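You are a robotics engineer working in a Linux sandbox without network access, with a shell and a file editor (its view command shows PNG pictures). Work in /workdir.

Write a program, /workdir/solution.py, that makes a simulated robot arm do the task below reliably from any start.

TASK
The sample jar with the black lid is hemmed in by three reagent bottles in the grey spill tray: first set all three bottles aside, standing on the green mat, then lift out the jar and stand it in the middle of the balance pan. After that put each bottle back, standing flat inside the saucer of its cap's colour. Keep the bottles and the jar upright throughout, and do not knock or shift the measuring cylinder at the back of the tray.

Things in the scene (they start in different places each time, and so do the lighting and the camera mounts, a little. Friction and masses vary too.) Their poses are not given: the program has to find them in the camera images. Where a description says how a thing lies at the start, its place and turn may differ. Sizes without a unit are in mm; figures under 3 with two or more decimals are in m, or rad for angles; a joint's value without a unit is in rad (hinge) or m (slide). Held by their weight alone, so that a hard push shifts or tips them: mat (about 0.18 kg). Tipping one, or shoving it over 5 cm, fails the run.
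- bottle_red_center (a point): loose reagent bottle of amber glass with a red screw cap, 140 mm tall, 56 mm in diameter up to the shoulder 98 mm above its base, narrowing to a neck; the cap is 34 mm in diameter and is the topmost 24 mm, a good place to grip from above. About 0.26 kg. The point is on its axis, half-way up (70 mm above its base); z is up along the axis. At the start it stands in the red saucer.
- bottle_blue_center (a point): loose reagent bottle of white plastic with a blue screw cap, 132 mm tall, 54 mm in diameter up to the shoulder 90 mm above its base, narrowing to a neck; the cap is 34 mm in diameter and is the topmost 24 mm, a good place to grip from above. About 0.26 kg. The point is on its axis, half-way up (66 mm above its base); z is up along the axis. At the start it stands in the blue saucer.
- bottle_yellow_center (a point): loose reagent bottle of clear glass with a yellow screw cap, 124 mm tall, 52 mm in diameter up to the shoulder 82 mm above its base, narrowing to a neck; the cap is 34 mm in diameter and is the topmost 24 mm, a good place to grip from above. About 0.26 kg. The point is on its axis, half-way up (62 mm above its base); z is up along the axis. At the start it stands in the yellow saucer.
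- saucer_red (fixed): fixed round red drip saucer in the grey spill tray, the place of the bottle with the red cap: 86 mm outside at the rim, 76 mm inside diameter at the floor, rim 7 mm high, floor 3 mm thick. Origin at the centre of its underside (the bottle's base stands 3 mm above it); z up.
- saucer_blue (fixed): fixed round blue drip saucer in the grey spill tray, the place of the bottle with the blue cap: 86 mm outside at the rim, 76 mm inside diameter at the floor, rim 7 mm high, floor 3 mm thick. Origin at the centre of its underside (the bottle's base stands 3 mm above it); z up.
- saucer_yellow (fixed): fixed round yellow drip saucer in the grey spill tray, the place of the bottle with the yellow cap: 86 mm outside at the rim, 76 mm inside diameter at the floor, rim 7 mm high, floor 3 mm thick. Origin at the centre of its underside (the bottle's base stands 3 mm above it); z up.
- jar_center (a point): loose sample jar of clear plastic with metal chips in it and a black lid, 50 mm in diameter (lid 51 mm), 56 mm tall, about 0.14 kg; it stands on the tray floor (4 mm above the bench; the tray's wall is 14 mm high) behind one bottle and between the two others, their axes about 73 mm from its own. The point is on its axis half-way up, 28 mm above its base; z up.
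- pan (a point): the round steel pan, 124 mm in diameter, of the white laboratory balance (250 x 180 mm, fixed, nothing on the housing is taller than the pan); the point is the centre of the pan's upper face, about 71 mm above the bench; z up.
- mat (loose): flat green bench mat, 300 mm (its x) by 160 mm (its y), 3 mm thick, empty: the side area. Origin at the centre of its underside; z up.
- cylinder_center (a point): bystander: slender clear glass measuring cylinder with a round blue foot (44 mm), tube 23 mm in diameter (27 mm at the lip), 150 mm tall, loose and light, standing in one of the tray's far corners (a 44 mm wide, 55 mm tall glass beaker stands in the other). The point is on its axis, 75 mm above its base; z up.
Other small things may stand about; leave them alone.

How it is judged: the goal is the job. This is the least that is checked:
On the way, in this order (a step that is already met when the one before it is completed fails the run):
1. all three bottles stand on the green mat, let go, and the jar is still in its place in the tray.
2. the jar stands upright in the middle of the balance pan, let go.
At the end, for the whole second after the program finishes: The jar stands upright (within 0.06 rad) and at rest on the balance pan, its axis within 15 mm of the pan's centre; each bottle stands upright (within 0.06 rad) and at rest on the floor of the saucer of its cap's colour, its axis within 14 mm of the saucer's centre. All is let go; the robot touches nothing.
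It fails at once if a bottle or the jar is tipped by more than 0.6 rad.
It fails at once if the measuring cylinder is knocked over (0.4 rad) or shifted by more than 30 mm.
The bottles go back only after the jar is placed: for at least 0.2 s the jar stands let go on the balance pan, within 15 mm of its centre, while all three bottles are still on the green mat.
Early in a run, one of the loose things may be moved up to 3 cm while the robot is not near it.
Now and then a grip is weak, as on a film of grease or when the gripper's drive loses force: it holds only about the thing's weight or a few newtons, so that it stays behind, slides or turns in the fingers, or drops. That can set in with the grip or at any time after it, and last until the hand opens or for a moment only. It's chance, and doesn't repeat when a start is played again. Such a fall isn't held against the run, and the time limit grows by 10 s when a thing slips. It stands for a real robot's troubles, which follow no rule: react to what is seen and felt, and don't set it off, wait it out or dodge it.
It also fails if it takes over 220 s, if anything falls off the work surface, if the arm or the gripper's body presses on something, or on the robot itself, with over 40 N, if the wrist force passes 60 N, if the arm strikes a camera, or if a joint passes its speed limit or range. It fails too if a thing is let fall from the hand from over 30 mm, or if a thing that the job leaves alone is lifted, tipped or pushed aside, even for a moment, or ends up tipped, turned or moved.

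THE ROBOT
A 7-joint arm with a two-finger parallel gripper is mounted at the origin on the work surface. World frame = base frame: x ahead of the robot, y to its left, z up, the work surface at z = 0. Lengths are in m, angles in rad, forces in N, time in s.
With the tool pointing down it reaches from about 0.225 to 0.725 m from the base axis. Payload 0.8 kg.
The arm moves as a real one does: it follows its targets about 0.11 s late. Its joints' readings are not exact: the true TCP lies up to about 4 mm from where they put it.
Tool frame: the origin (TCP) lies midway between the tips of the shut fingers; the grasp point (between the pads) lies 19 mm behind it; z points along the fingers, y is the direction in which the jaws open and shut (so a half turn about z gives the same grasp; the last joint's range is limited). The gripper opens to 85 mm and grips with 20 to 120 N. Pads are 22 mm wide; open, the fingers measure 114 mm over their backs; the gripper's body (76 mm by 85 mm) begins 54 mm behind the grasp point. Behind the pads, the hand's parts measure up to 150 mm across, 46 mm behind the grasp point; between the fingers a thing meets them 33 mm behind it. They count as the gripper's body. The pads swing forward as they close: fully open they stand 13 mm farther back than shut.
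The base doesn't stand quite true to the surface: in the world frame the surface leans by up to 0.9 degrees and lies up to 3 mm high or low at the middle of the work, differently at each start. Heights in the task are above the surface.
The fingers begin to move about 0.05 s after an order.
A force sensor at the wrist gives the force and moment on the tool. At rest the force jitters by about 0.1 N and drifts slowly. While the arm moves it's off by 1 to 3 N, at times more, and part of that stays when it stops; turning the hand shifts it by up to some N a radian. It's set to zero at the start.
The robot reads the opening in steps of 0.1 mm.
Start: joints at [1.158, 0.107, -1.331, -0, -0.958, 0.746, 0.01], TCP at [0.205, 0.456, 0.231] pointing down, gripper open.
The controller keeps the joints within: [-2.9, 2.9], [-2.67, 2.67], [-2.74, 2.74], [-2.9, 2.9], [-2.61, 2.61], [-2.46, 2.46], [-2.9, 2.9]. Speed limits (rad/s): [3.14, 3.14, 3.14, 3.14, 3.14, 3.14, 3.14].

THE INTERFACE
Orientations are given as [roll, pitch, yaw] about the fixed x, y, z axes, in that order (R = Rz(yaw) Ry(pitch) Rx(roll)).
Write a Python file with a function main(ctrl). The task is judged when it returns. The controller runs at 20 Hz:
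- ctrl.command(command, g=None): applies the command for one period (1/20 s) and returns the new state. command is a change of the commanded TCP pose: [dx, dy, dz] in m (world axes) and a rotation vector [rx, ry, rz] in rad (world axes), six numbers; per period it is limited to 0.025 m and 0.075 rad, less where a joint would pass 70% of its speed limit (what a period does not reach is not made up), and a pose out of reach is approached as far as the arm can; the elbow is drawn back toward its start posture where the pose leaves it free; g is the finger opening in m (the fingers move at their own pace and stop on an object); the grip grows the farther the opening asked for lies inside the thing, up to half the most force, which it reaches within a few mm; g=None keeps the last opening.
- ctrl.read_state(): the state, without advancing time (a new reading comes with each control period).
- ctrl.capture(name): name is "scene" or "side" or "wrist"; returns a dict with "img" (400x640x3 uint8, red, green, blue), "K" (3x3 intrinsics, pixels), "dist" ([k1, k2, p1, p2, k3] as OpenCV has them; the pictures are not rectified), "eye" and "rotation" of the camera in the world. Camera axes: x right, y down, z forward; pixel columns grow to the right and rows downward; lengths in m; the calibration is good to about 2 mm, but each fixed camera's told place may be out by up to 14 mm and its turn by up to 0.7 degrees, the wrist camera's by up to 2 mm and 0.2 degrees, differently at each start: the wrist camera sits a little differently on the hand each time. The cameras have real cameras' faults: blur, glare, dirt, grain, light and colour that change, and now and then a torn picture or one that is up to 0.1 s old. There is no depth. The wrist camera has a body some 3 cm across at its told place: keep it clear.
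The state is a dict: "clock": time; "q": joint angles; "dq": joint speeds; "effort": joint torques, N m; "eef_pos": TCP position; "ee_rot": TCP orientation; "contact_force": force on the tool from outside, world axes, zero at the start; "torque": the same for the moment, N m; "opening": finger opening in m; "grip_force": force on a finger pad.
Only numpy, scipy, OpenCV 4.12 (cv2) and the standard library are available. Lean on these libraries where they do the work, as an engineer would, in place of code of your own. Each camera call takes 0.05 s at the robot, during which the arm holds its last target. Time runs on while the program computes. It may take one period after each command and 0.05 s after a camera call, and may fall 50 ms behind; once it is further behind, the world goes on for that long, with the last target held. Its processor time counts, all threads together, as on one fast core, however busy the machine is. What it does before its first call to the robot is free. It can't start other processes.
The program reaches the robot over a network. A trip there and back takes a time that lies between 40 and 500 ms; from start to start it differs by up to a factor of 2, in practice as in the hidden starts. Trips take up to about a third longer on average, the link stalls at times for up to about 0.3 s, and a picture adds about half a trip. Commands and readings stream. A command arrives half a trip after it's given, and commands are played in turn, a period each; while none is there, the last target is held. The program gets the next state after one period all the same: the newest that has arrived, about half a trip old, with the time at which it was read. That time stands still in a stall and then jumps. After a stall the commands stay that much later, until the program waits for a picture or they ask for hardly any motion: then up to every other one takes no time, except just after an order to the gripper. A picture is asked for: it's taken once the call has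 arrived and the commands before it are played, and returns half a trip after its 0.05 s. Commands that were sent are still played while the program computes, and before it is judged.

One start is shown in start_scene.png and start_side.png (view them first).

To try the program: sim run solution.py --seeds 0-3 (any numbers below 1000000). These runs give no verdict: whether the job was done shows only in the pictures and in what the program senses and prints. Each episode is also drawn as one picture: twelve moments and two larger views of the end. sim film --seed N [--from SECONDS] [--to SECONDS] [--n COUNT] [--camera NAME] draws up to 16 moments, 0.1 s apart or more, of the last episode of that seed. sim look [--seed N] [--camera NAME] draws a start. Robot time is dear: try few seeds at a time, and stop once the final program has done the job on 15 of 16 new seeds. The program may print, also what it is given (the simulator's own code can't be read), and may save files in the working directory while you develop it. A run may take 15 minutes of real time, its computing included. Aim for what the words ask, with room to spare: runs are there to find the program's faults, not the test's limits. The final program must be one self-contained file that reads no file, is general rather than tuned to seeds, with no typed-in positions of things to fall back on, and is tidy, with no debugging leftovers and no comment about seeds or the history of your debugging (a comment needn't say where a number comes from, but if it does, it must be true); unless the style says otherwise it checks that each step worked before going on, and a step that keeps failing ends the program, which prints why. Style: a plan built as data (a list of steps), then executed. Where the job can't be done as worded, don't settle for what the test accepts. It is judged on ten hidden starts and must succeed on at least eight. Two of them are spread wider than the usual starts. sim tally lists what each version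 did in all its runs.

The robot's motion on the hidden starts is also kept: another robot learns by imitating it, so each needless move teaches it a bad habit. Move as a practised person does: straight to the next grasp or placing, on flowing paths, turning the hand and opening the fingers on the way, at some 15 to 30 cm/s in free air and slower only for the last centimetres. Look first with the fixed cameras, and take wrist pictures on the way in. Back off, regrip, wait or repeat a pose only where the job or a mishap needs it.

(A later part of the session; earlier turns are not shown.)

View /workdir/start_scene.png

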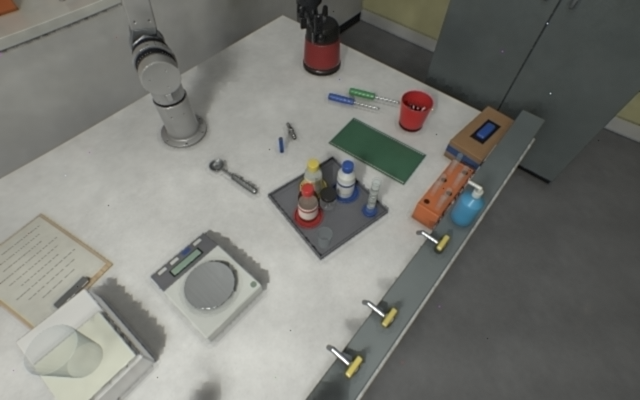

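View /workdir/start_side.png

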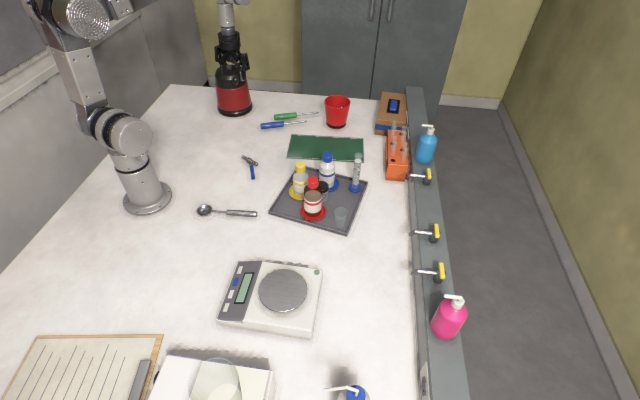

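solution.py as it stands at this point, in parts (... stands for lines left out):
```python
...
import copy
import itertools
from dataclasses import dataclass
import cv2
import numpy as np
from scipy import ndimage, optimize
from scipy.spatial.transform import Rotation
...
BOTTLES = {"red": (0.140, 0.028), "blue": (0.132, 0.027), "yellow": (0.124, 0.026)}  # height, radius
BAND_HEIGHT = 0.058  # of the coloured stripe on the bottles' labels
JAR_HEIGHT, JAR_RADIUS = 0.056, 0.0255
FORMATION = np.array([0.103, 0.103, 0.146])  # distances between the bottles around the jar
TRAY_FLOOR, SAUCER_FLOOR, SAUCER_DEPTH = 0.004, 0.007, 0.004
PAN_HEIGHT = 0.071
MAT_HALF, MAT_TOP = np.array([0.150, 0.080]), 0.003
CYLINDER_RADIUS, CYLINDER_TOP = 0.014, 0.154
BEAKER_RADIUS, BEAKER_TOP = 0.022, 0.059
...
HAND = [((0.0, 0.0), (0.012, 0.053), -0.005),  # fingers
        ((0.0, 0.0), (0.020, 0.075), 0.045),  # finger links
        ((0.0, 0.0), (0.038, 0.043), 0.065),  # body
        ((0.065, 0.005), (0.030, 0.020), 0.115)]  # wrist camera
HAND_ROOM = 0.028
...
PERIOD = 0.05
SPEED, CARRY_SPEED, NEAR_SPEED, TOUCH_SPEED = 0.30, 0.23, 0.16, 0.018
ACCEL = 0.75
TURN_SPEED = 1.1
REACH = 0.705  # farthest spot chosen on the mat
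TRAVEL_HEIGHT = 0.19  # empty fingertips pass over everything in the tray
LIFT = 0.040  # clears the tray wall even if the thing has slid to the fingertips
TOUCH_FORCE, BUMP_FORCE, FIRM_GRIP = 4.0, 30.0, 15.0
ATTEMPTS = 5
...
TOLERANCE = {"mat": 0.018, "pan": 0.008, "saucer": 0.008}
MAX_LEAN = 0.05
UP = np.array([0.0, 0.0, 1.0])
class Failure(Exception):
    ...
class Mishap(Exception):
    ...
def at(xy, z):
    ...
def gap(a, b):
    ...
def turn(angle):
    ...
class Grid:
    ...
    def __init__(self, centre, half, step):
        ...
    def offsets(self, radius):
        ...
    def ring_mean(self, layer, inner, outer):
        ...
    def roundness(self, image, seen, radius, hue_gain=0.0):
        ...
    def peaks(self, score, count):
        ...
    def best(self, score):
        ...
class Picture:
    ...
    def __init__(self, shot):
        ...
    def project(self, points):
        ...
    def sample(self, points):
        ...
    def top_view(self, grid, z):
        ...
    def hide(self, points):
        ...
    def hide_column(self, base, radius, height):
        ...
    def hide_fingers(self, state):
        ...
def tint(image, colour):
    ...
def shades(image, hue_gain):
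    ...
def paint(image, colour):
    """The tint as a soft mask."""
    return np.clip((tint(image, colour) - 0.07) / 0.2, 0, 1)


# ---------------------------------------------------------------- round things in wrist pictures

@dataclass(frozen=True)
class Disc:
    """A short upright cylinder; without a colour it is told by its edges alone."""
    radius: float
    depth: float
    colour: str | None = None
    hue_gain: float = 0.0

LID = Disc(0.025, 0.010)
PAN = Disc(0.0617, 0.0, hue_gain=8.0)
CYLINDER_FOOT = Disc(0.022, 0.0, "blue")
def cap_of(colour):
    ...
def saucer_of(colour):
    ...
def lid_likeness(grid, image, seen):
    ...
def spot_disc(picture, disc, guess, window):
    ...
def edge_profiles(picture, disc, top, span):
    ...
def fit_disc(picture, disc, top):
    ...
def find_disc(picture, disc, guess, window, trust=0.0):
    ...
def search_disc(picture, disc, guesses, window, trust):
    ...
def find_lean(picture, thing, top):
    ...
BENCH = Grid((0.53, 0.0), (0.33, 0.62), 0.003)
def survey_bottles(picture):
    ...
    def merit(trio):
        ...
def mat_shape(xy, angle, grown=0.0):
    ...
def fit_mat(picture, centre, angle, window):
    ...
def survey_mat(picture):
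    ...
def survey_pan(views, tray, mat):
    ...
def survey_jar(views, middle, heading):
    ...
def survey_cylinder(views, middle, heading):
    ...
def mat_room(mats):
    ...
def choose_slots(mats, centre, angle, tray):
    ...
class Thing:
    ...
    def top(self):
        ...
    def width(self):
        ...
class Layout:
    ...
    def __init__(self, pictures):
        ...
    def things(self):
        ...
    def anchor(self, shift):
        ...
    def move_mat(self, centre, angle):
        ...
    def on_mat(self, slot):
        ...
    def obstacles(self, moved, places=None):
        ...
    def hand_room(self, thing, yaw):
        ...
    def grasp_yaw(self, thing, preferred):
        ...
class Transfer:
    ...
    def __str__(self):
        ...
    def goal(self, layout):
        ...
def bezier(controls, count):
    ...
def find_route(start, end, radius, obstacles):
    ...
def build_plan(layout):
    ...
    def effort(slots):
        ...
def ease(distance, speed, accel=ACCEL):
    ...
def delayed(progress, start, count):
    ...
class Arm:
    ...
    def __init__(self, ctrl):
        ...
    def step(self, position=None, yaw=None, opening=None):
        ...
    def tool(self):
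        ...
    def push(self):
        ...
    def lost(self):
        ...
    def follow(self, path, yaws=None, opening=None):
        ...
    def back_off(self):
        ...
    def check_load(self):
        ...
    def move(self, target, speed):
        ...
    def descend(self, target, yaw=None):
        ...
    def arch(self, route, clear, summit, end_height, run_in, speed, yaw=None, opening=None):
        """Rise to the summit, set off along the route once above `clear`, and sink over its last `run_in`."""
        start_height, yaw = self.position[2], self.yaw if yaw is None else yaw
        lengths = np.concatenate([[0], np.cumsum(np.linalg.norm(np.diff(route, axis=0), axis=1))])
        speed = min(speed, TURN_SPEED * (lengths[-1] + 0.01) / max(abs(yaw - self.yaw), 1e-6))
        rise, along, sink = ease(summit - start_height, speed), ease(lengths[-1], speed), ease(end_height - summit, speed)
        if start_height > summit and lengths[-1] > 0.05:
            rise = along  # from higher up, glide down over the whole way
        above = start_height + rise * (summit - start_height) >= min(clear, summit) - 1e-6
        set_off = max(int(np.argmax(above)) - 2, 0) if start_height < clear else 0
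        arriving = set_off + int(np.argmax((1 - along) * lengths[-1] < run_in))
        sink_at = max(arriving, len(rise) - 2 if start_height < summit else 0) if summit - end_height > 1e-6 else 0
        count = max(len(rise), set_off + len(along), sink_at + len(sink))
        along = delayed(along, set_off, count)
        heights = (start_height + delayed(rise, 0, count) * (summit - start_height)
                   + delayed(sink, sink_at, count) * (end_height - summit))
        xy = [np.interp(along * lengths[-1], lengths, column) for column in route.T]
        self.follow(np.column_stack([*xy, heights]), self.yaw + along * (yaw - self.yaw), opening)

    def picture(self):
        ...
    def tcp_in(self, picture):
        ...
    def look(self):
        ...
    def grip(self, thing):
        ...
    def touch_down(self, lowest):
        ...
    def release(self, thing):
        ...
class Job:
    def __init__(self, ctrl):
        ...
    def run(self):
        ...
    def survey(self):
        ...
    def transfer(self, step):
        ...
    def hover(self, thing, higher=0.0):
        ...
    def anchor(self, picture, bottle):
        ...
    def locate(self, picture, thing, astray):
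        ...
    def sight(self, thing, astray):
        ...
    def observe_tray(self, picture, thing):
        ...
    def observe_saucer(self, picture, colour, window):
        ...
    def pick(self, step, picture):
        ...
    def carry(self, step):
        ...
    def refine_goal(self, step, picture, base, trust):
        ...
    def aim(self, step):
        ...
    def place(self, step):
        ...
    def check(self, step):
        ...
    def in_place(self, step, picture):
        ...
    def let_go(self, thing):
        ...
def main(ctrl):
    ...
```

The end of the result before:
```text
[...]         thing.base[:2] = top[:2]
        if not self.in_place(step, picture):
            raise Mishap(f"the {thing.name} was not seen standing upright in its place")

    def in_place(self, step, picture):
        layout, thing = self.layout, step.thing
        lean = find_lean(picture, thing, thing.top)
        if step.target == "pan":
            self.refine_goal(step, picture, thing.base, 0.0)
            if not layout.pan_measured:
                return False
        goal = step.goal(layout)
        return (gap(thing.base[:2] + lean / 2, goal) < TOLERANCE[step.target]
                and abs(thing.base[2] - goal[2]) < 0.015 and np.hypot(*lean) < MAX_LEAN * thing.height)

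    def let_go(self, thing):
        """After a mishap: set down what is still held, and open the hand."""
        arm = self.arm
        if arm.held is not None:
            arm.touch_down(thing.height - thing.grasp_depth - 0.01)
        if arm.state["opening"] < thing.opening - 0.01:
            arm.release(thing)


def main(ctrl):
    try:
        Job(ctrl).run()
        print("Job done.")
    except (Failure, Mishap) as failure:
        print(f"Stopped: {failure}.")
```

```bash
cd /workdir; python3 - <<'E'
s=open('solution.py').read()
a="        rise, along, sink = ease(summit - start_height, speed), ease(lengths[-1], speed), ease(end_height - summit, speed)\n"
assert a in s
s=s.replace(a,"        rise, along, sink = (ease(span, speed) for span in (summit - start_height, lengths[-1], summit - end_height))\n")
s=s.replace("    rise = along  # from","    rise = along  # from")
s=s.replace('''"""A short upright cylinder; without a colour it is told by its edges alone."""''','''"""A short upright cylinder, sized as its outline shows; without a colour it is told by its edges alone."""''')
open('solution.py','w').write(s)
E
sed -n 328,725p solution.py
```

```bash
cd /workdir; sim run solution.py --seeds 1000-1003 | grep -v ": done"
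```

```text
    drop = thing.height - BAND_HEIGHT
    facing = np.arctan2(*(picture.eye - top)[1::-1]) + np.linspace(-1.0, 1.0, 21)
    arc = np.stack([np.cos(facing), np.sin(facing), 0 * facing], -1)
    shifts = Grid((0, 0), 0.016, 0.0008).xy.reshape(-1, 2)
    centres = (top - drop * UP + np.pad(shifts, ((0, 0), (0, 1))))[:, None]
    inner, stripe, outer = (tint(picture.sample(centres + (thing.radius + extra) * arc)[0], thing.top_disc.colour)
                            for extra in (-0.0012, 0.001, 0.0032))
    contrast = np.clip(stripe - np.maximum(inner, outer), -0.02, 0.2).mean(1)
    return shifts[np.argmax(contrast)] * thing.height / drop if contrast.max() > 0.04 else np.zeros(2)


# ---------------------------------------------------------------- the layout from the fixed cameras

BENCH = Grid((0.53, 0.0), (0.33, 0.62), 0.003)


def survey_bottles(picture):
    """Score and places of the three caps that best form the ring around the jar."""
    floor, _ = picture.top_view(BENCH, SAUCER_FLOOR + SAUCER_DEPTH)
    candidates = []
    for colour, (height, _) in BOTTLES.items():
        layer = paint(picture.top_view(BENCH, height - 0.005)[0], colour)
        cap = BENCH.ring_mean(layer, 0, 0.015)
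        saucer = BENCH.ring_mean(paint(floor, colour), 0.030, 0.043)
        candidates.append(BENCH.peaks(cap * (1 + 0.7 * saucer) - BENCH.ring_mean(layer, 0.024, 0.036), 5))

    def merit(trio):
        sides = np.sort([gap(a[1], b[1]) for a, b in itertools.combinations(trio, 2)])
        return sum(score for score, _ in trio) - np.maximum(np.abs(sides - FORMATION) - 0.015, 0).sum() / 0.04

    trio = max(itertools.product(*candidates), key=merit, default=None)
    return (0.0, None) if trio is None else (merit(trio), np.array([xy for _, xy in trio]))


def mat_shape(xy, angle, grown=0.0):
    """Which of the points, given from the mat's centre, lie on the mat grown by a margin."""
    return np.all(np.abs(xy @ turn(angle)) <= MAT_HALF + grown, axis=-1)


def fit_mat(picture, centre, angle, window):
    """Score, centre and heading of the mat near a guess; what the picture leaves open stays as guessed."""
    grid = Grid(centre, window + 0.175, 0.004)
    image, seen = picture.top_view(grid, MAT_TOP)
    green = cv2.morphologyEx(tint(image, "green"), cv2.MORPH_CLOSE, np.ones((3, 3)))
    on = green[mat_shape(grid.xy - centre, angle) & (seen > 0)]
    off = green[~mat_shape(grid.xy - centre, angle, 0.02) & (seen > 0)]
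    if min(len(on), len(off)) < 100 or np.median(on) - np.median(off) < 0.03:
        return 0.0, centre, angle
    evidence = np.clip(5 * (green - np.median(off)) / (np.median(on) - np.median(off)) - 2, -1, 1) * seen
    shift = np.linalg.norm(grid.xy - centre, axis=-1)
    fits = []
    for twist in np.linspace(-0.2, 0.2, 11):
        shape = mat_shape(grid.offsets(0.17), angle + twist)
        score = cv2.filter2D(evidence, -1, (shape / shape.sum()).astype(np.float32))
        fits.append((*grid.best(score - 0.2 * shift - 0.02 * abs(twist) - (shift > window)), angle + twist))
    return max(fits, key=lambda fit: fit[0])


def survey_mat(picture):
    """The rectangle of the mat's size that is greenest against its surroundings."""
    green = cv2.blur(np.clip(tint(picture.top_view(BENCH, MAT_TOP)[0], "green"), -0.02, 0.25), (3, 3))[::3, ::3]
    grid = Grid((0, 0), 0.2, 3 * BENCH.step)
    finds = []
    for angle in np.linspace(-np.pi / 2, np.pi / 2, 12, endpoint=False):
        shape = mat_shape(grid.xy, angle)
        border = mat_shape(grid.xy, angle, 0.03) & ~shape
        score = cv2.filter2D(green, -1, (shape / shape.sum() - border / border.sum()).astype(np.float32))
        finds.append((score.max(), BENCH.xy[::3, ::3].reshape(-1, 2)[score.argmax()], angle))
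    _, centre, angle = max(finds, key=lambda find: find[0])
    return fit_mat(picture, centre, angle, 0.03)


def survey_pan(views, tray, mat):
    """The circle of the pan's size that the cameras agree on, away from the tray and the mat."""
    allowed = ((np.linalg.norm(BENCH.xy - tray, axis=-1) > 0.15) & (np.linalg.norm(BENCH.xy - mat, axis=-1) > 0.15)
               & (np.linalg.norm(BENCH.xy, axis=-1) < REACH + 0.05))
    scores = [BENCH.roundness(*view.top_view(BENCH, PAN_HEIGHT), PAN.radius) * allowed for view in views]
    score, xy = BENCH.best(np.mean([ndimage.maximum_filter(s, 11) + 0.1 * s for s in scores], axis=0))
    near = np.linalg.norm(BENCH.xy - xy, axis=-1) < 0.03
    return score, np.mean([BENCH.best(s * near)[1] for s in scores], axis=0)


def survey_jar(views, middle, heading):
    """The jar's lid, between the side bottles or further back in the tray."""
    grid = Grid(middle, 0.17, 0.002)
    local = (grid.xy - middle) @ turn(heading)
    free = (local[..., 0] > -0.02) & (local[..., 0] < 0.12) & (np.abs(local[..., 1]) < 0.02 + np.abs(local[..., 0]) / 2)
    scores = [lid_likeness(grid, *view.top_view(grid, TRAY_FLOOR + JAR_HEIGHT)) for view in views]
    return grid.best(np.sum([np.maximum(ndimage.maximum_filter(s, 5) + s, 0) ** 2 for s in scores], axis=0) * free)[1]


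def survey_cylinder(views, middle, heading):
    """The cylinder's blue foot, in a far corner of the tray."""
    grid = Grid(middle, 0.22, 0.003)
    local = (grid.xy - middle) @ turn(heading)
    corner = (local[..., 0] > 0.06) & (local[..., 0] < 0.16) & (np.abs(local[..., 1]) < 0.14)
    layer = np.mean([paint(view.top_view(grid, TRAY_FLOOR + 0.004)[0], "blue") for view in views], axis=0)
    return grid.best((grid.ring_mean(layer, 0, 0.020) - grid.ring_mean(layer, 0.028, 0.038)) * corner)


def mat_room(mats):
    """A raster in the mat's frame, with each cell's distance to the edge or to anything lying on the mat."""
    grid = Grid((0, 0), MAT_HALF, 0.003)
    to_edge = np.min(MAT_HALF - np.abs(grid.xy), axis=-1)
    covered = to_edge > 0.018
    for view, centre, angle in mats:
        xy = grid.xy @ turn(angle).T + centre
        green = tint(view.sample(np.dstack([xy, np.full(to_edge.shape, MAT_TOP)]))[0], "green")
        covered &= ndimage.binary_dilation((green < 0.5 * np.median(green)) & (to_edge > 0.018), iterations=3)
    to_thing = ndimage.distance_transform_edt(~covered) * grid.step if covered.any() else np.inf
    return grid, np.minimum(to_edge, to_thing)


def choose_slots(mats, centre, angle, tray):
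    """Three spots on the mat, in a row or a zigzag: clear of edges and clutter, in reach, and near the tray."""
    grid, free = mat_room(mats)
    patterns = [np.array([(-pitch, zig), (0, -zig), (pitch, zig)])
                for pitch, zig in ((0.082, 0), (0.074, 0), (0.05, 0.028), (0.05, -0.028))]
    slots = np.array([pattern + offset for pattern in patterns
                      for offset in Grid((0, 0), (0.07, 0.03), 0.005).xy.reshape(-1, 2)])
    cells = (slots - grid.xy[0, 0]) / grid.step
    room = ndimage.map_coordinates(free, np.moveaxis(cells, -1, 0), order=1).min(1)
    spots = slots @ turn(angle).T + centre
    beyond = np.maximum(np.linalg.norm(spots, axis=-1).max(1) - REACH, 0)
    carry = np.linalg.norm(spots - tray, axis=-1).mean(1)
    spacing = np.linalg.norm(slots[:, 0] - slots[:, 1], axis=-1)
    return spots[np.argmax(np.minimum(room, 0.066) + 0.8 * spacing - 0.1 * carry - 3 * beyond)]


@dataclass
class Thing:
    """A bottle or the jar; `base` is the centre of its underside, as last seen."""
    name: str
    height: float
    radius: float
    top_disc: Disc
    grasp_depth: float  # of the fingertips below its top
    opening: float  # of the fingers on the way to it
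    base: np.ndarray

    @property
    def top(self):
        return self.base + self.height * UP

    @property
    def width(self):
        return 2 * self.top_disc.radius


class Layout:
    """Where everything is believed to be."""

    def __init__(self, pictures):
        finds = sorted(((view, *survey_bottles(view)) for view in pictures), key=lambda find: -find[1])
        finds = [(view, caps) for view, score, caps in finds
                 if score > 2.6 and np.ptp(caps - finds[0][2], axis=0).max() < 0.02
                 and np.abs(caps - finds[0][2]).max() < 0.06]
        if not finds:
            raise Mishap("the fixed cameras do not show the three bottles")
        views = [view for view, _ in finds]
        caps = np.mean([own for _, own in finds], axis=0)
        for view, own in finds:
            view.eye[:2] += (caps - own).mean(0)  # now the cameras agree with each other around the tray

        front = int(np.argmax([gap(*np.delete(caps, i, axis=0)) for i in range(3)]))
        middle = np.delete(caps, front, axis=0).mean(0)
        ahead = middle - caps[front]
        self.heading = float(np.arctan2(ahead[1], ahead[0]))
        self.middle = at(middle, TRAY_FLOOR)
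        jar = survey_jar(views, middle, self.heading)
        self.jar = Thing("jar", JAR_HEIGHT, JAR_RADIUS, LID, 0.031, 0.076, at(jar, TRAY_FLOOR))
        self.bottles = [Thing(f"{colour} bottle", height, radius, cap_of(colour), 0.025, 0.064, at(xy, SAUCER_FLOOR))
                        for (colour, (height, radius)), xy in zip(BOTTLES.items(), caps)]
        self.saucers = {bottle.top_disc.colour: bottle.base.copy() for bottle in self.bottles}

        mats = sorted(((view, *survey_mat(view)) for view in pictures), key=lambda find: -find[1])
        mats = [(view, centre, angle) for view, score, centre, angle in mats
                if score > 0.4 and gap(centre, mats[0][2]) < 0.04]
        if not mats:
            raise Mishap("the fixed cameras do not show the mat")
        self.mat = at(np.mean([centre for _, centre, _ in mats], axis=0), MAT_TOP)
        self.mat_angle = mats[0][2]
        self.slots = choose_slots(mats, self.mat[:2], self.mat_angle, middle)

        score, pan = survey_pan(views, middle, self.mat[:2])
        if score < 0.2:
            raise Mishap("the fixed cameras do not show the balance pan")
        self.pan = at(pan, PAN_HEIGHT)

        score, foot = survey_cylinder(views, middle, self.heading)
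        if score < 0.15:
            raise Mishap("the fixed cameras do not show the measuring cylinder")
        self.cylinder = at(foot, TRAY_FLOOR)
        self.beaker = at(middle + turn(self.heading) @ ((foot - middle) @ turn(self.heading) * (1, -1)), TRAY_FLOOR)
        self.level = 0.0  # of the bench around the tray
        self.anchored = self.pan_measured = False

    @property
    def things(self):
        return [*self.bottles, self.jar]

    def anchor(self, shift):
        """Take out the fixed cameras' error, as measured with the wrist camera."""
        for place in (*(thing.base for thing in self.things), *self.saucers.values(),
                      self.middle, self.mat, self.pan, self.cylinder, self.beaker):
            place += shift
        self.slots += shift[:2]
        self.level, self.anchored = shift[2], True

    def move_mat(self, centre, angle):
        """Note the mat's new place, and shift the slots just enough to keep them well on it."""
        self.mat[:2], self.mat_angle = centre, angle
        local, limit = (self.slots - centre) @ turn(angle), MAT_HALF - 0.05
        self.slots += turn(angle) @ (np.maximum(-limit - local.min(0), 0) - np.maximum(local.max(0) - limit, 0))

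    def on_mat(self, slot):
        return at(self.slots[slot], self.mat[2])

    def obstacles(self, moved, places=None):
        """Rows of x, y, radius, top and wanted gap for all but the moved thing."""
        rows = [(*(places or {}).get(thing.name, thing.base)[:2], thing.radius, thing.top[2], 0.028)
                for thing in self.things if thing is not moved]
        if moved is self.jar:  # the fingers around the jar stand out beyond it
            rows.append((*self.cylinder[:2], CYLINDER_RADIUS + 0.02, CYLINDER_TOP, 0.05))
        else:
            rows.append((*self.cylinder[:2], CYLINDER_RADIUS, CYLINDER_TOP, 0.05))
            rows.append((*self.beaker[:2], BEAKER_RADIUS, BEAKER_TOP, 0.04))
            rows.append((*self.pan[:2], 0.09, PAN_HEIGHT, 0.04))
        return np.array(rows)

    def hand_room(self, thing, yaw):
        """Least gap between the open hand, lowered over the thing at this yaw, and whatever stands near."""
        tips = thing.top[2] - thing.grasp_depth
        columns = [(other.base, other.top_disc.radius, other.top[2]) for other in self.things if other is not thing]
        columns += [(self.cylinder, CYLINDER_RADIUS, CYLINDER_TOP), (self.beaker, BEAKER_RADIUS + 0.008, BEAKER_TOP)]
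        gaps = [np.hypot(*np.maximum(np.abs((place - thing.base)[:2] @ turn(yaw) - centre) - half, 0)) - radius
                for place, radius, top in columns
                for centre, half, above_tips in HAND if top > tips + above_tips]
        return min(gaps, default=np.inf)

    def grasp_yaw(self, thing, preferred):
        """The yaw nearest the preferred one that leaves the hand enough room."""
        yaws = preferred + np.arange(-22, 23) * 0.1
        yaws = yaws[np.abs(yaws - self.heading) < 2.05]
        return max(yaws, key=lambda yaw: min(self.hand_room(thing, yaw), HAND_ROOM) - 0.004 * abs(yaw - preferred))


# ---------------------------------------------------------------- the plan

@dataclass
class Transfer:
    """One step of the plan: stand a thing on the mat (at a numbered slot), the pan or its saucer."""
    thing: Thing
    target: str
    slot: int | None = None

    def __str__(self):
        return f"{self.thing.name} to the {self.target}"

    def goal(self, layout):
        if self.target == "mat":
            return layout.on_mat(self.slot)
        return layout.pan if self.target == "pan" else layout.saucers[self.thing.top_disc.colour]


def bezier(controls, count):
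    t = np.linspace(0, 1, count)[:, None]
    return np.hstack([(1 - t) ** 3, 3 * t * (1 - t) ** 2, 3 * t * t * (1 - t), t ** 3]) @ controls


def find_route(start, end, radius, obstacles):
    """Cost, points and the tops grazed by the best short, smooth curve round the obstacles."""
    start, end = start[:2], end[:2]
    chord = end - start
    leave = [k * turn(a) @ chord for a in np.radians(np.arange(-120, 121, 15)) for k in (0.2, 0.33, 0.5)]
    arrive = [0.33 * turn(a) @ chord for a in np.radians(np.arange(-90, 91, 15))]
    controls = np.array([(start, start + a, end - b, end) for a in leave for b in arrive])
    curves = bezier(controls, 24) @ (1, 1j)
    gaps = np.abs(curves[..., None] - obstacles[:, :2] @ (1, 1j)) - obstacles[:, 2] - radius
    pieces = np.abs(np.diff(curves, axis=1))
    crowding = (np.maximum(1 - gaps / obstacles[:, 4], 0) ** 2).sum(-1)
    bending = (np.abs(np.diff(curves, 2, axis=1)) ** 2).sum(1)
    costs = (pieces * (1 + 12 * (crowding[:, 1:] + crowding[:, :-1]))).sum(1) + 30 * bending
    best = np.argmin(costs)
    grazed = gaps[best].min(0) < np.minimum(0.008, np.minimum(gaps[best, 0], gaps[best, -1]) - 0.001)
    return costs[best], bezier(controls[best], 80), obstacles[grazed, 3]


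def build_plan(layout):
    """Bottles out from the mat's side, the jar to the pan, bottles back in the opposite order."""
    bottles = sorted(layout.bottles, key=lambda bottle: gap(bottle.base, layout.mat))

    def effort(slots):
        places, total = {}, 0.0
        for bottle, slot in zip(bottles, slots):
            spot = layout.on_mat(slot)
            total += find_route(bottle.base, spot, bottle.radius, layout.obstacles(bottle, places))[0]
            places[bottle.name] = spot
        return total

    slots = min(itertools.permutations(range(3)), key=effort)
    return ([Transfer(bottle, "mat", slot) for bottle, slot in zip(bottles, slots)]
            + [Transfer(layout.jar, "pan")]
            + [Transfer(bottle, "saucer") for bottle in reversed(bottles)])


# ---------------------------------------------------------------- the arm

def ease(distance, speed, accel=ACCEL):
    """Progress from 0 to 1, one value per period, with smooth ramps up to the speed and down."""
    distance = abs(distance)
    speed = max(min(speed, np.sqrt(distance * accel)), 1e-6)
    ramp = np.hanning(max(round(speed / accel / PERIOD), 2) + 2)[1:-1]
    rate = np.convolve(np.ones(max(int(np.ceil(distance / speed / PERIOD)), 1)), ramp)
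    return np.cumsum(rate) / rate.sum()


def delayed(progress, start, count):
    """The progress begun at a later period and held to the given length."""
    return np.concatenate([np.zeros(start), progress, np.ones(count - start - len(progress))])


class Arm:
    """Streams smooth paths to the controller, with the tool pointing down."""

    def __init__(self, ctrl):
        self.ctrl = ctrl
        self.state = ctrl.read_state()
        self.position = np.array(self.state["eef_pos"], float)  # where the commands so far lead
        self.yaw = float(self.state["ee_rot"][2])
        self.rest_force = np.array(self.state["contact_force"], float)
        self.held = None
        self.mounts = []  # the wrist camera's place in the tool frame, picture by picture

    def step(self, position=None, yaw=None, opening=None):
        position = self.position if position is None else position
        yaw = self.yaw if yaw is None else yaw
        self.state = self.ctrl.command([*(position - self.position), 0.0, 0.0, yaw - self.yaw], opening)
        self.position, self.yaw = np.array(position), yaw
        if self.held is not None and self.state["grip_force"] > 0.5:
            self.held.base[:2] = self.state["eef_pos"][:2]

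    @property
    def tool(self):
        return Rotation.from_euler("xyz", self.state["ee_rot"])

    @property
    def push(self):
        """Outside force on the tool since it last stood still."""
        return np.asarray(self.state["contact_force"]) - self.rest_force

    @property
    def lost(self):
        return self.held is not None and self.state["opening"] < self.held.width - 0.006

    def follow(self, path, yaws=None, opening=None):
        """Stream a path: slowly while the grip is weak, braking if the load is lost or the hand bumps."""
        yaws = np.full(len(path), self.yaw) if yaws is None else yaws
        poses = np.vstack([[*self.position, self.yaw], np.column_stack([path, yaws])])
        index, pace = 0.0, 1.0
        while index < len(path) and pace > 0:
            index = min(index + pace, len(path))
            pose = np.array([np.interp(index, np.arange(len(poses)), column) for column in poses.T])
            self.step(pose[:3], pose[3], opening)
            if np.linalg.norm(self.push) > BUMP_FORCE:
                self.back_off()
                raise Mishap("the hand bumped into something")
            weak = self.held is not None and self.state["grip_force"] < FIRM_GRIP
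            pace = np.clip(0.0 if self.lost else 0.4 if weak else 1.0, pace - 0.25, pace + 0.1)
        self.check_load()

    def back_off(self):
        """Bring the command back to where the hand was stopped."""
        stopped = np.array(self.state["eef_pos"])
        for _ in range(10):
            self.step(self.position + np.clip(stopped - self.position, -0.014, 0.014))

    def check_load(self):
        if self.lost:
            thing, self.held = self.held, None
            raise Mishap(f"the {thing.name} slipped out of the fingers")

    def move(self, target, speed):
        offset = target - self.position
        self.follow(self.position + ease(np.linalg.norm(offset), speed)[:, None] * offset)

    def descend(self, target, yaw=None):
        """Down to the target, with the sideways correction and any turn done early."""
        offset, twist = target - self.position, 0.0 if yaw is None else yaw - self.yaw
        across = ease(max(np.hypot(*offset[:2]), abs(twist) * NEAR_SPEED / TURN_SPEED), NEAR_SPEED)
        down = ease(offset[2], NEAR_SPEED)
        start = max(len(across) - min(len(down) // 2 + 2, 6), 0)
        count = max(len(across), start + len(down))
        across, down = delayed(across, 0, count), delayed(down, start, count)
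        self.follow(self.position + np.outer(across, offset * (1, 1, 0)) + np.outer(down, offset * UP),
                    self.yaw + across * twist)

    def arch(self, route, clear, summit, end_height, run_in, speed, yaw=None, opening=None):
```

```text
seed 1000: ran (53.46 s, 0.47 s of it while the program computed)
  peaks (forces smoothed over 0.04 s; joint_speed as a share of its limit): {'wrist_N': 16.53, 'joint_speed': 0.31}
  printed:
    Job done.
seed 1001: ran (53.47 s, 0.57 s of it while the program computed)
  peaks (forces smoothed over 0.04 s; joint_speed as a share of its limit): {'wrist_N': 14.04, 'joint_speed': 0.25}
  printed:
    Job done.
seed 1002: ran (58.26 s, 0.47 s of it while the program computed)
  peaks (forces smoothed over 0.04 s; joint_speed as a share of its limit): {'wrist_N': 12.7, 'joint_speed': 0.26}
  printed:
    Job done.
seed 1003: ran (60.86 s, 0.48 s of it while the program computed)
  peaks (forces smoothed over 0.04 s; joint_speed as a share of its limit): {'wrist_N': 17.81, 'joint_speed': 0.24}
  printed:
    red bottle to the mat: the red bottle slipped out of the fingers
    Job done.
seed 1000 drawn, picture: /workdir/pics/film_32_1000.png
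seed 1001 drawn, picture: /workdir/pics/film_32_1001.png
seed 1002 drawn, picture: /workdir/pics/film_32_1002.png
seed 1003 drawn, picture: /workdir/pics/film_32_1003.png
4 run
```

```bash
cd /workdir; for r in 1004-1007 1008-1011 1012-1015; do sim run solution.py --seeds $r | grep -v -E ": done|drawn|printed"; done; python3 - <<'E'
import cv2,glob,numpy as np
ims=[]
for s in range(1000,1016):
    im=cv2.imread(glob.glob(f'/workdir/pics/film_*_{s}.png')[0]); w=im[675:,:600]; sd=im[675:,600:]
    t=np.hstack([cv2.resize(w,(400,300),interpolation=cv2.INTER_AREA),cv2.resize(sd[90:420,130:450],(582,600))[::1]][:1]+[cv2.resize(sd[70:400,110:470],(327,300),interpolation=cv2.INTER_AREA)]); cv2.putText(t,str(s),(300,20),0,.7,(0,255,0),2); ims.append(t)
for k in range(2): cv2.imwrite(f'/workdir/m{k+1}.png',np.vstack([np.hstack(ims[i:i+2]) for i in range(8*k,8*k+8,2)]))
E
```

View /workdir/m1.png

View /workdir/m2.png

```text
seed 1004: ran (53.79 s, 0.48 s of it while the program computed)
  peaks (forces smoothed over 0.04 s; joint_speed as a share of its limit): {'wrist_N': 13.18, 'joint_speed': 0.37}
    Job done.
seed 1005: ran (53.76 s, 0.57 s of it while the program computed)
  peaks (forces smoothed over 0.04 s; joint_speed as a share of its limit): {'wrist_N': 11.41, 'joint_speed': 0.27}
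    red bottle to the saucer: the red bottle slipped out of the fingers
    Job done.
seed 1006: ran (57.32 s, 0.55 s of it while the program computed)
  peaks (forces smoothed over 0.04 s; joint_speed as a share of its limit): {'wrist_N': 14.41, 'joint_speed': 0.25}
    yellow bottle to the mat: the yellow bottle slipped out of the fingers
    Job done.
seed 1007: ran (61.07 s, 0.56 s of it while the program computed)
  peaks (forces smoothed over 0.04 s; joint_speed as a share of its limit): {'wrist_N': 18.22, 'joint_speed': 0.33}
    yellow bottle to the mat: the yellow bottle slipped out of the fingers
    Job done.
4 run
seed 1008: ran (56.96 s, 0.53 s of it while the program computed)
  peaks (forces smoothed over 0.04 s; joint_speed as a share of its limit): {'wrist_N': 12.44, 'joint_speed': 0.26}
    Job done.
seed 1009: ran (56.08 s, 0.51 s of it while the program computed)
  peaks (forces smoothed over 0.04 s; joint_speed as a share of its limit): {'wrist_N': 12.64, 'joint_speed': 0.25}
    blue bottle to the saucer: the blue bottle slipped out of the fingers
    Job done.
seed 1010: ran (57.88 s, 0.44 s of it while the program computed)
  peaks (forces smoothed over 0.04 s; joint_speed as a share of its limit): {'wrist_N': 11.36, 'joint_speed': 0.3}
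    Job done.
seed 1011: ran (59.9 s, 0.53 s of it while the program computed)
  peaks (forces smoothed over 0.04 s; joint_speed as a share of its limit): {'wrist_N': 24.55, 'joint_speed': 0.36}
    blue bottle to the mat: the blue bottle slipped out of the fingers
    Job done.
4 run
seed 1012: ran (59.8 s, 0.65 s of it while the program computed)
  peaks (forces smoothed over 0.04 s; joint_speed as a share of its limit): {'wrist_N': 12.99, 'joint_speed': 0.35}
    Job done.
seed 1013: ran (63.33 s, 0.49 s of it while the program computed)
  peaks (forces smoothed over 0.04 s; joint_speed as a share of its limit): {'wrist_N': 11.46, 'joint_speed': 0.28}
    Job done.
seed 1014: ran (60.65 s, 0.56 s of it while the program computed)
  peaks (forces smoothed over 0.04 s; joint_speed as a share of its limit): {'wrist_N': 14.69, 'joint_speed': 0.26}
    Job done.
seed 1015: ran (56.05 s, 0.62 s of it while the program computed)
  peaks (forces smoothed over 0.04 s; joint_speed as a share of its limit): {'wrist_N': 16.33, 'joint_speed': 0.24}
    jar to the pan: the jar slipped out of the fingers
    Job done.
4 run
```

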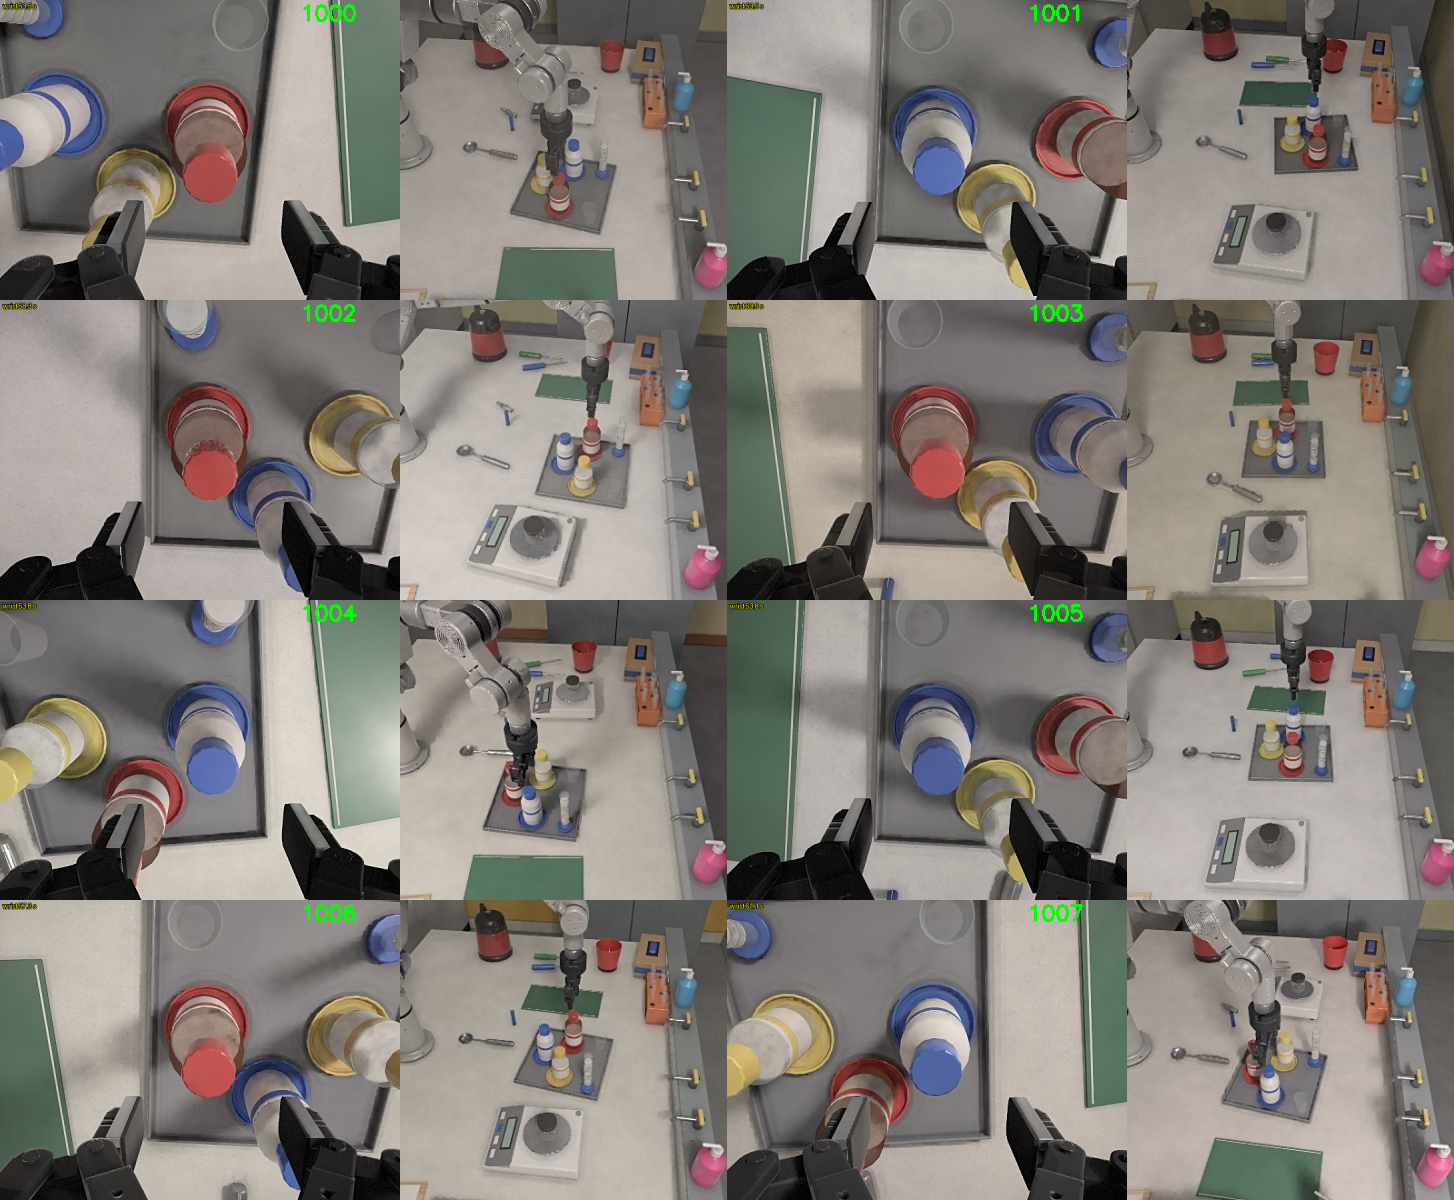

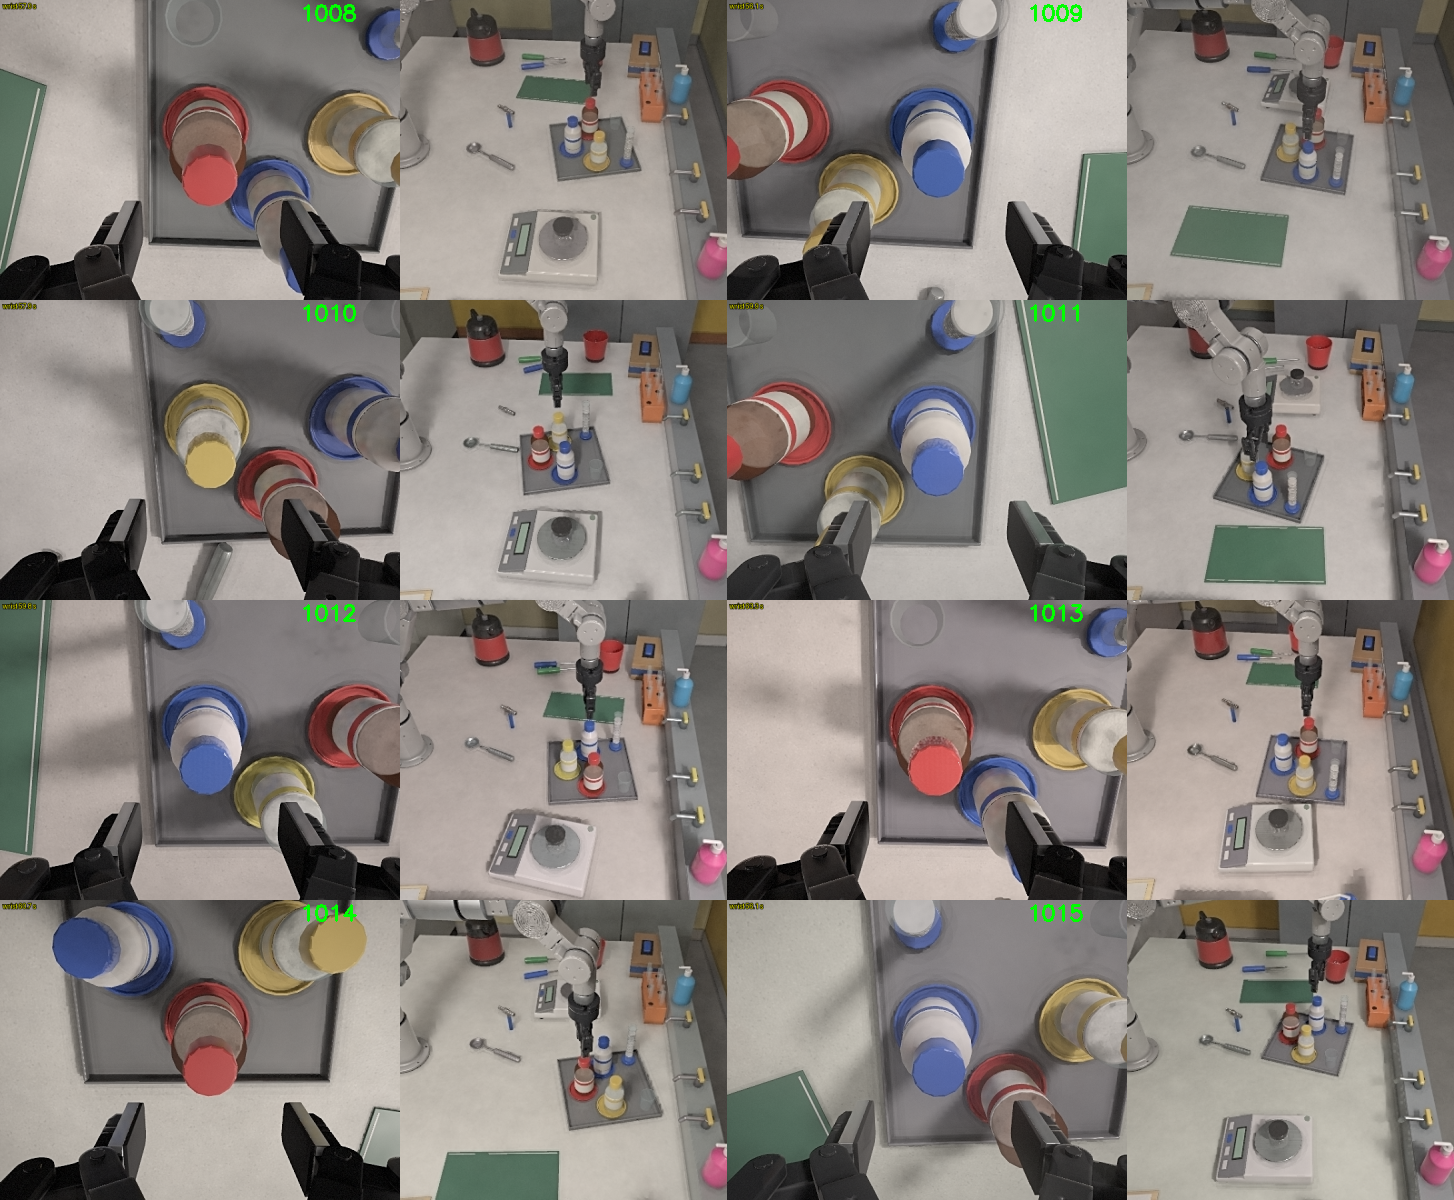

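```bash
cd /workdir; a=$(sim film --seed 1009 --from 54 --to 56 --n 4 --camera scene | awk '{print $2}'); b=$(sim film --seed 1014 --from 52 --to 60 --n 4 --camera scene| awk '{print $2}'); c=$(sim film --seed 1011 --from 4 --to 12 --n 16 --camera wrist| awk '{print $2}'); python3 -c "
import cv2,numpy as np,sys
I=[cv2.imread(f) for f in '$a $b $c'.split()]; W=max(i.shape[1] for i in I)
cv2.imwrite('m.png',np.vstack([np.pad(i,((0,0),(0,W-i.shape[1]),(0,0))) for i in I]))"; sim tally
```

View /workdir/m.png

```text
version 1, dev/probe.py: 10 runs, on seeds 0,4-12; peak wrist force 1 N, highest fall 0 mm, largest shift of a thing to be left alone 0 mm
version 2, dev/probe2.py: 2 runs, on seeds 4,7; peak wrist force 12 N, highest fall 0 mm, largest shift of a thing to be left alone 0 mm
version 3, dev/logged.py: 1 runs, on seeds 4; peak wrist force 11 N, highest fall 0 mm, largest shift of a thing to be left alone 0 mm
version 4, dev/logged.py: 4 runs, on seeds 5-8; peak wrist force 13 N, highest fall 0 mm, largest shift of a thing to be left alone 0 mm
version 5, dev/logged.py: 2 runs, on seeds 9-10; peak wrist force 9 N, highest fall 30 mm, largest shift of a thing to be left alone 120 mm
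version 6, dev/logged.py: 1 runs, on seeds 11; peak wrist force 31 N, highest fall 90 mm, largest shift of a thing to be left alone 0 mm
version 7, dev/logged.py: 4 runs, on seeds 12-15; peak wrist force 14 N, highest fall 0 mm, largest shift of a thing to be left alone 0 mm
version 8, dev/logged.py: 4 runs, on seeds 15,193,210,212; peak wrist force 17 N, highest fall 0 mm, largest shift of a thing to be left alone 0 mm
version 9, solution.py as it stands: 16 runs, on seeds 1000-1015; peak wrist force 25 N, highest fall 0 mm, largest shift of a thing to be left alone 0 mm
```

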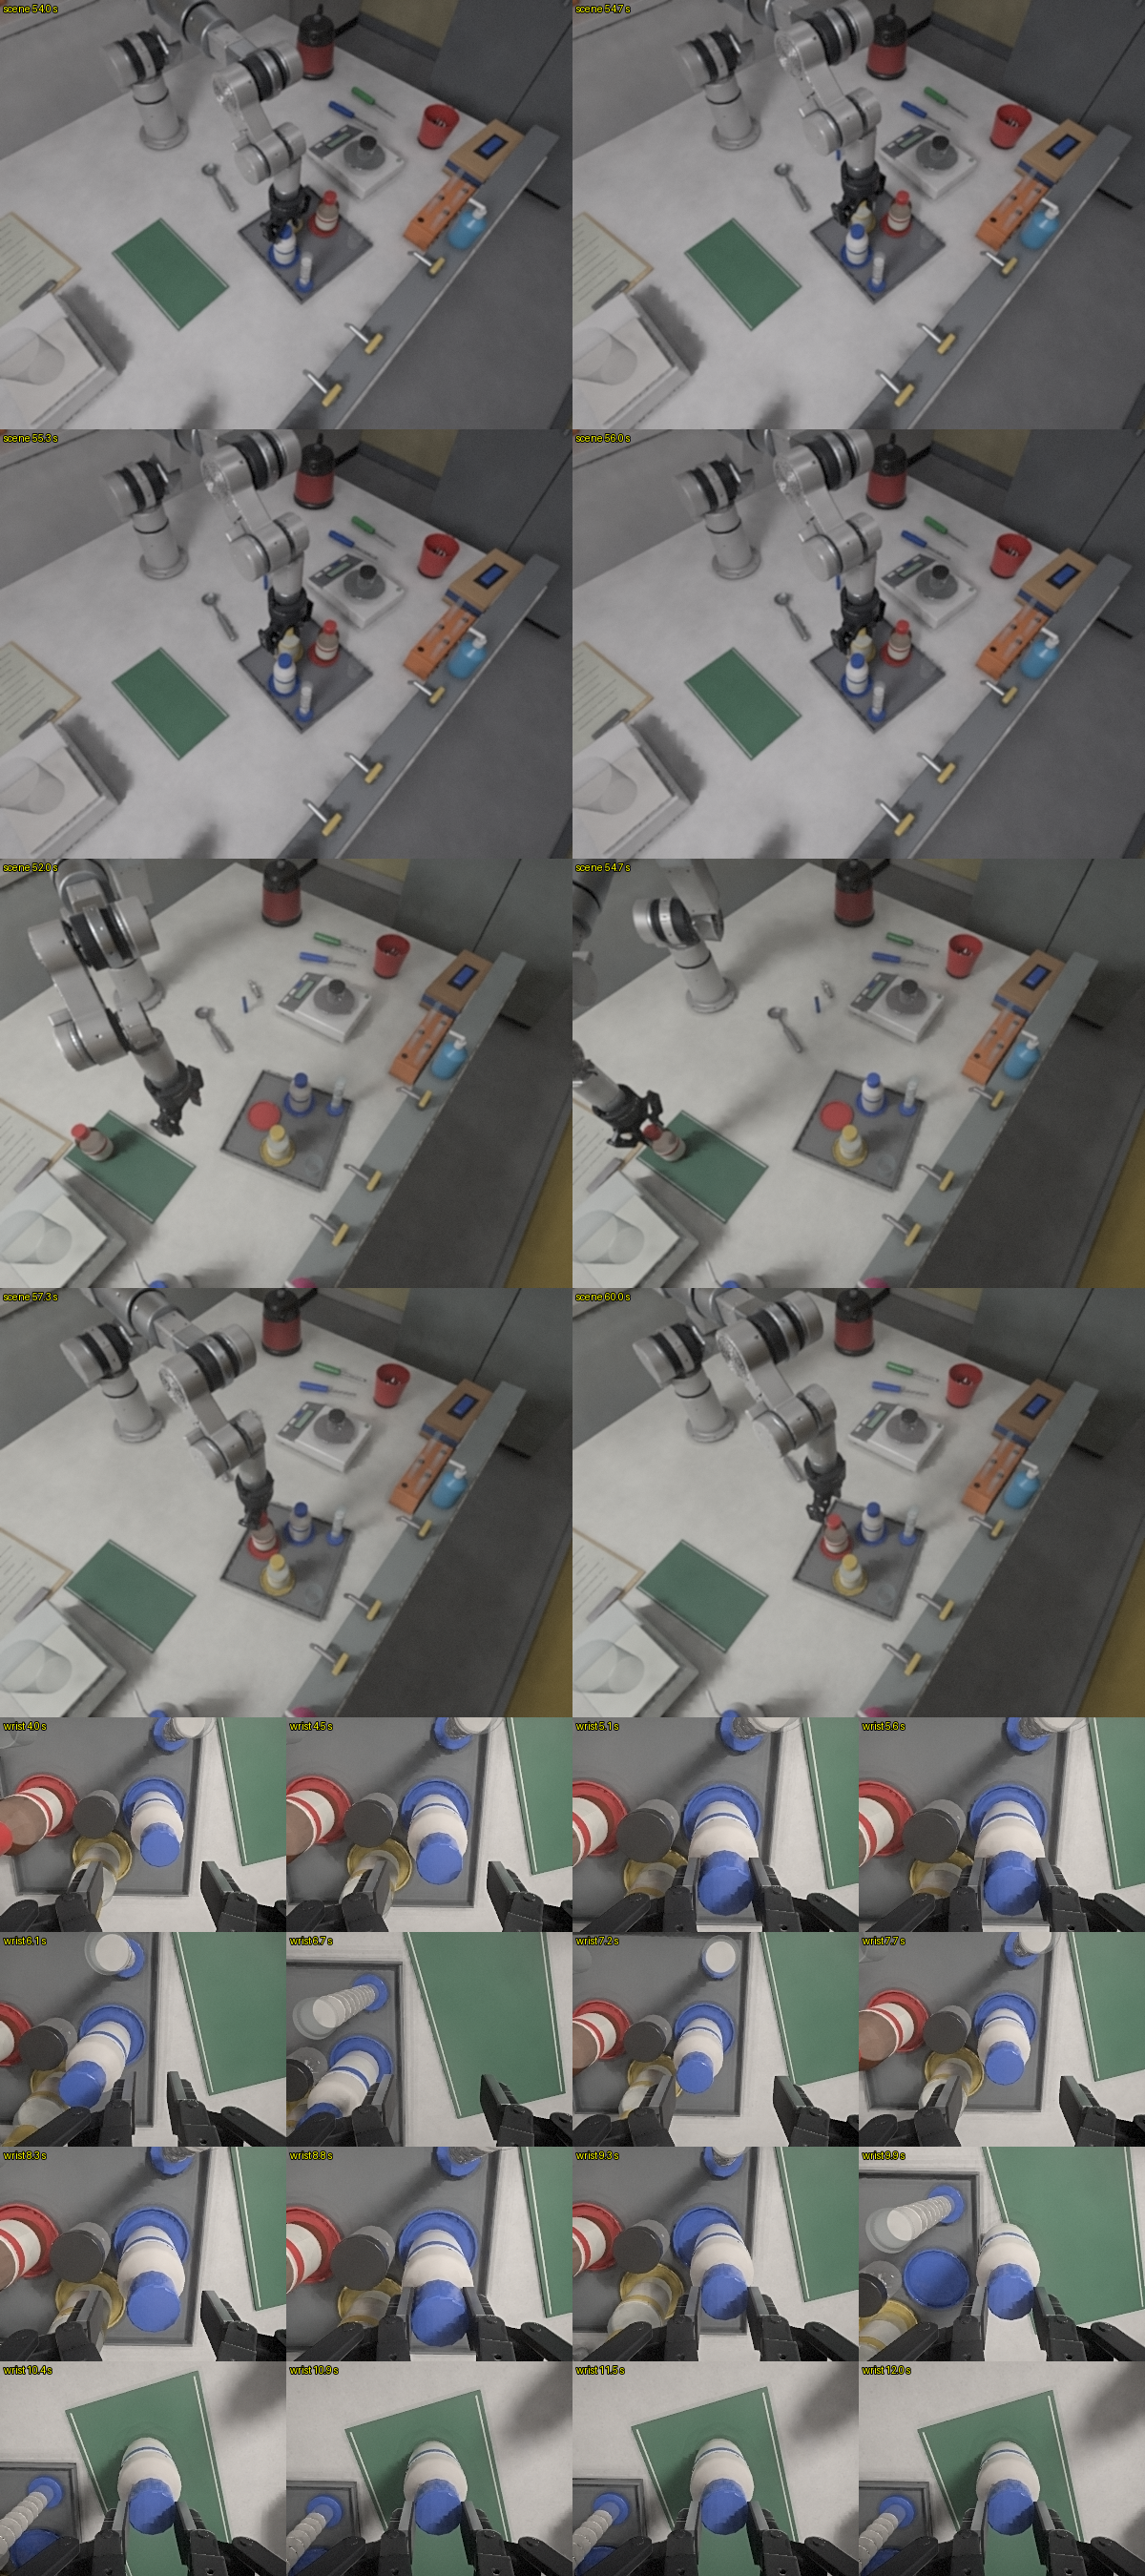

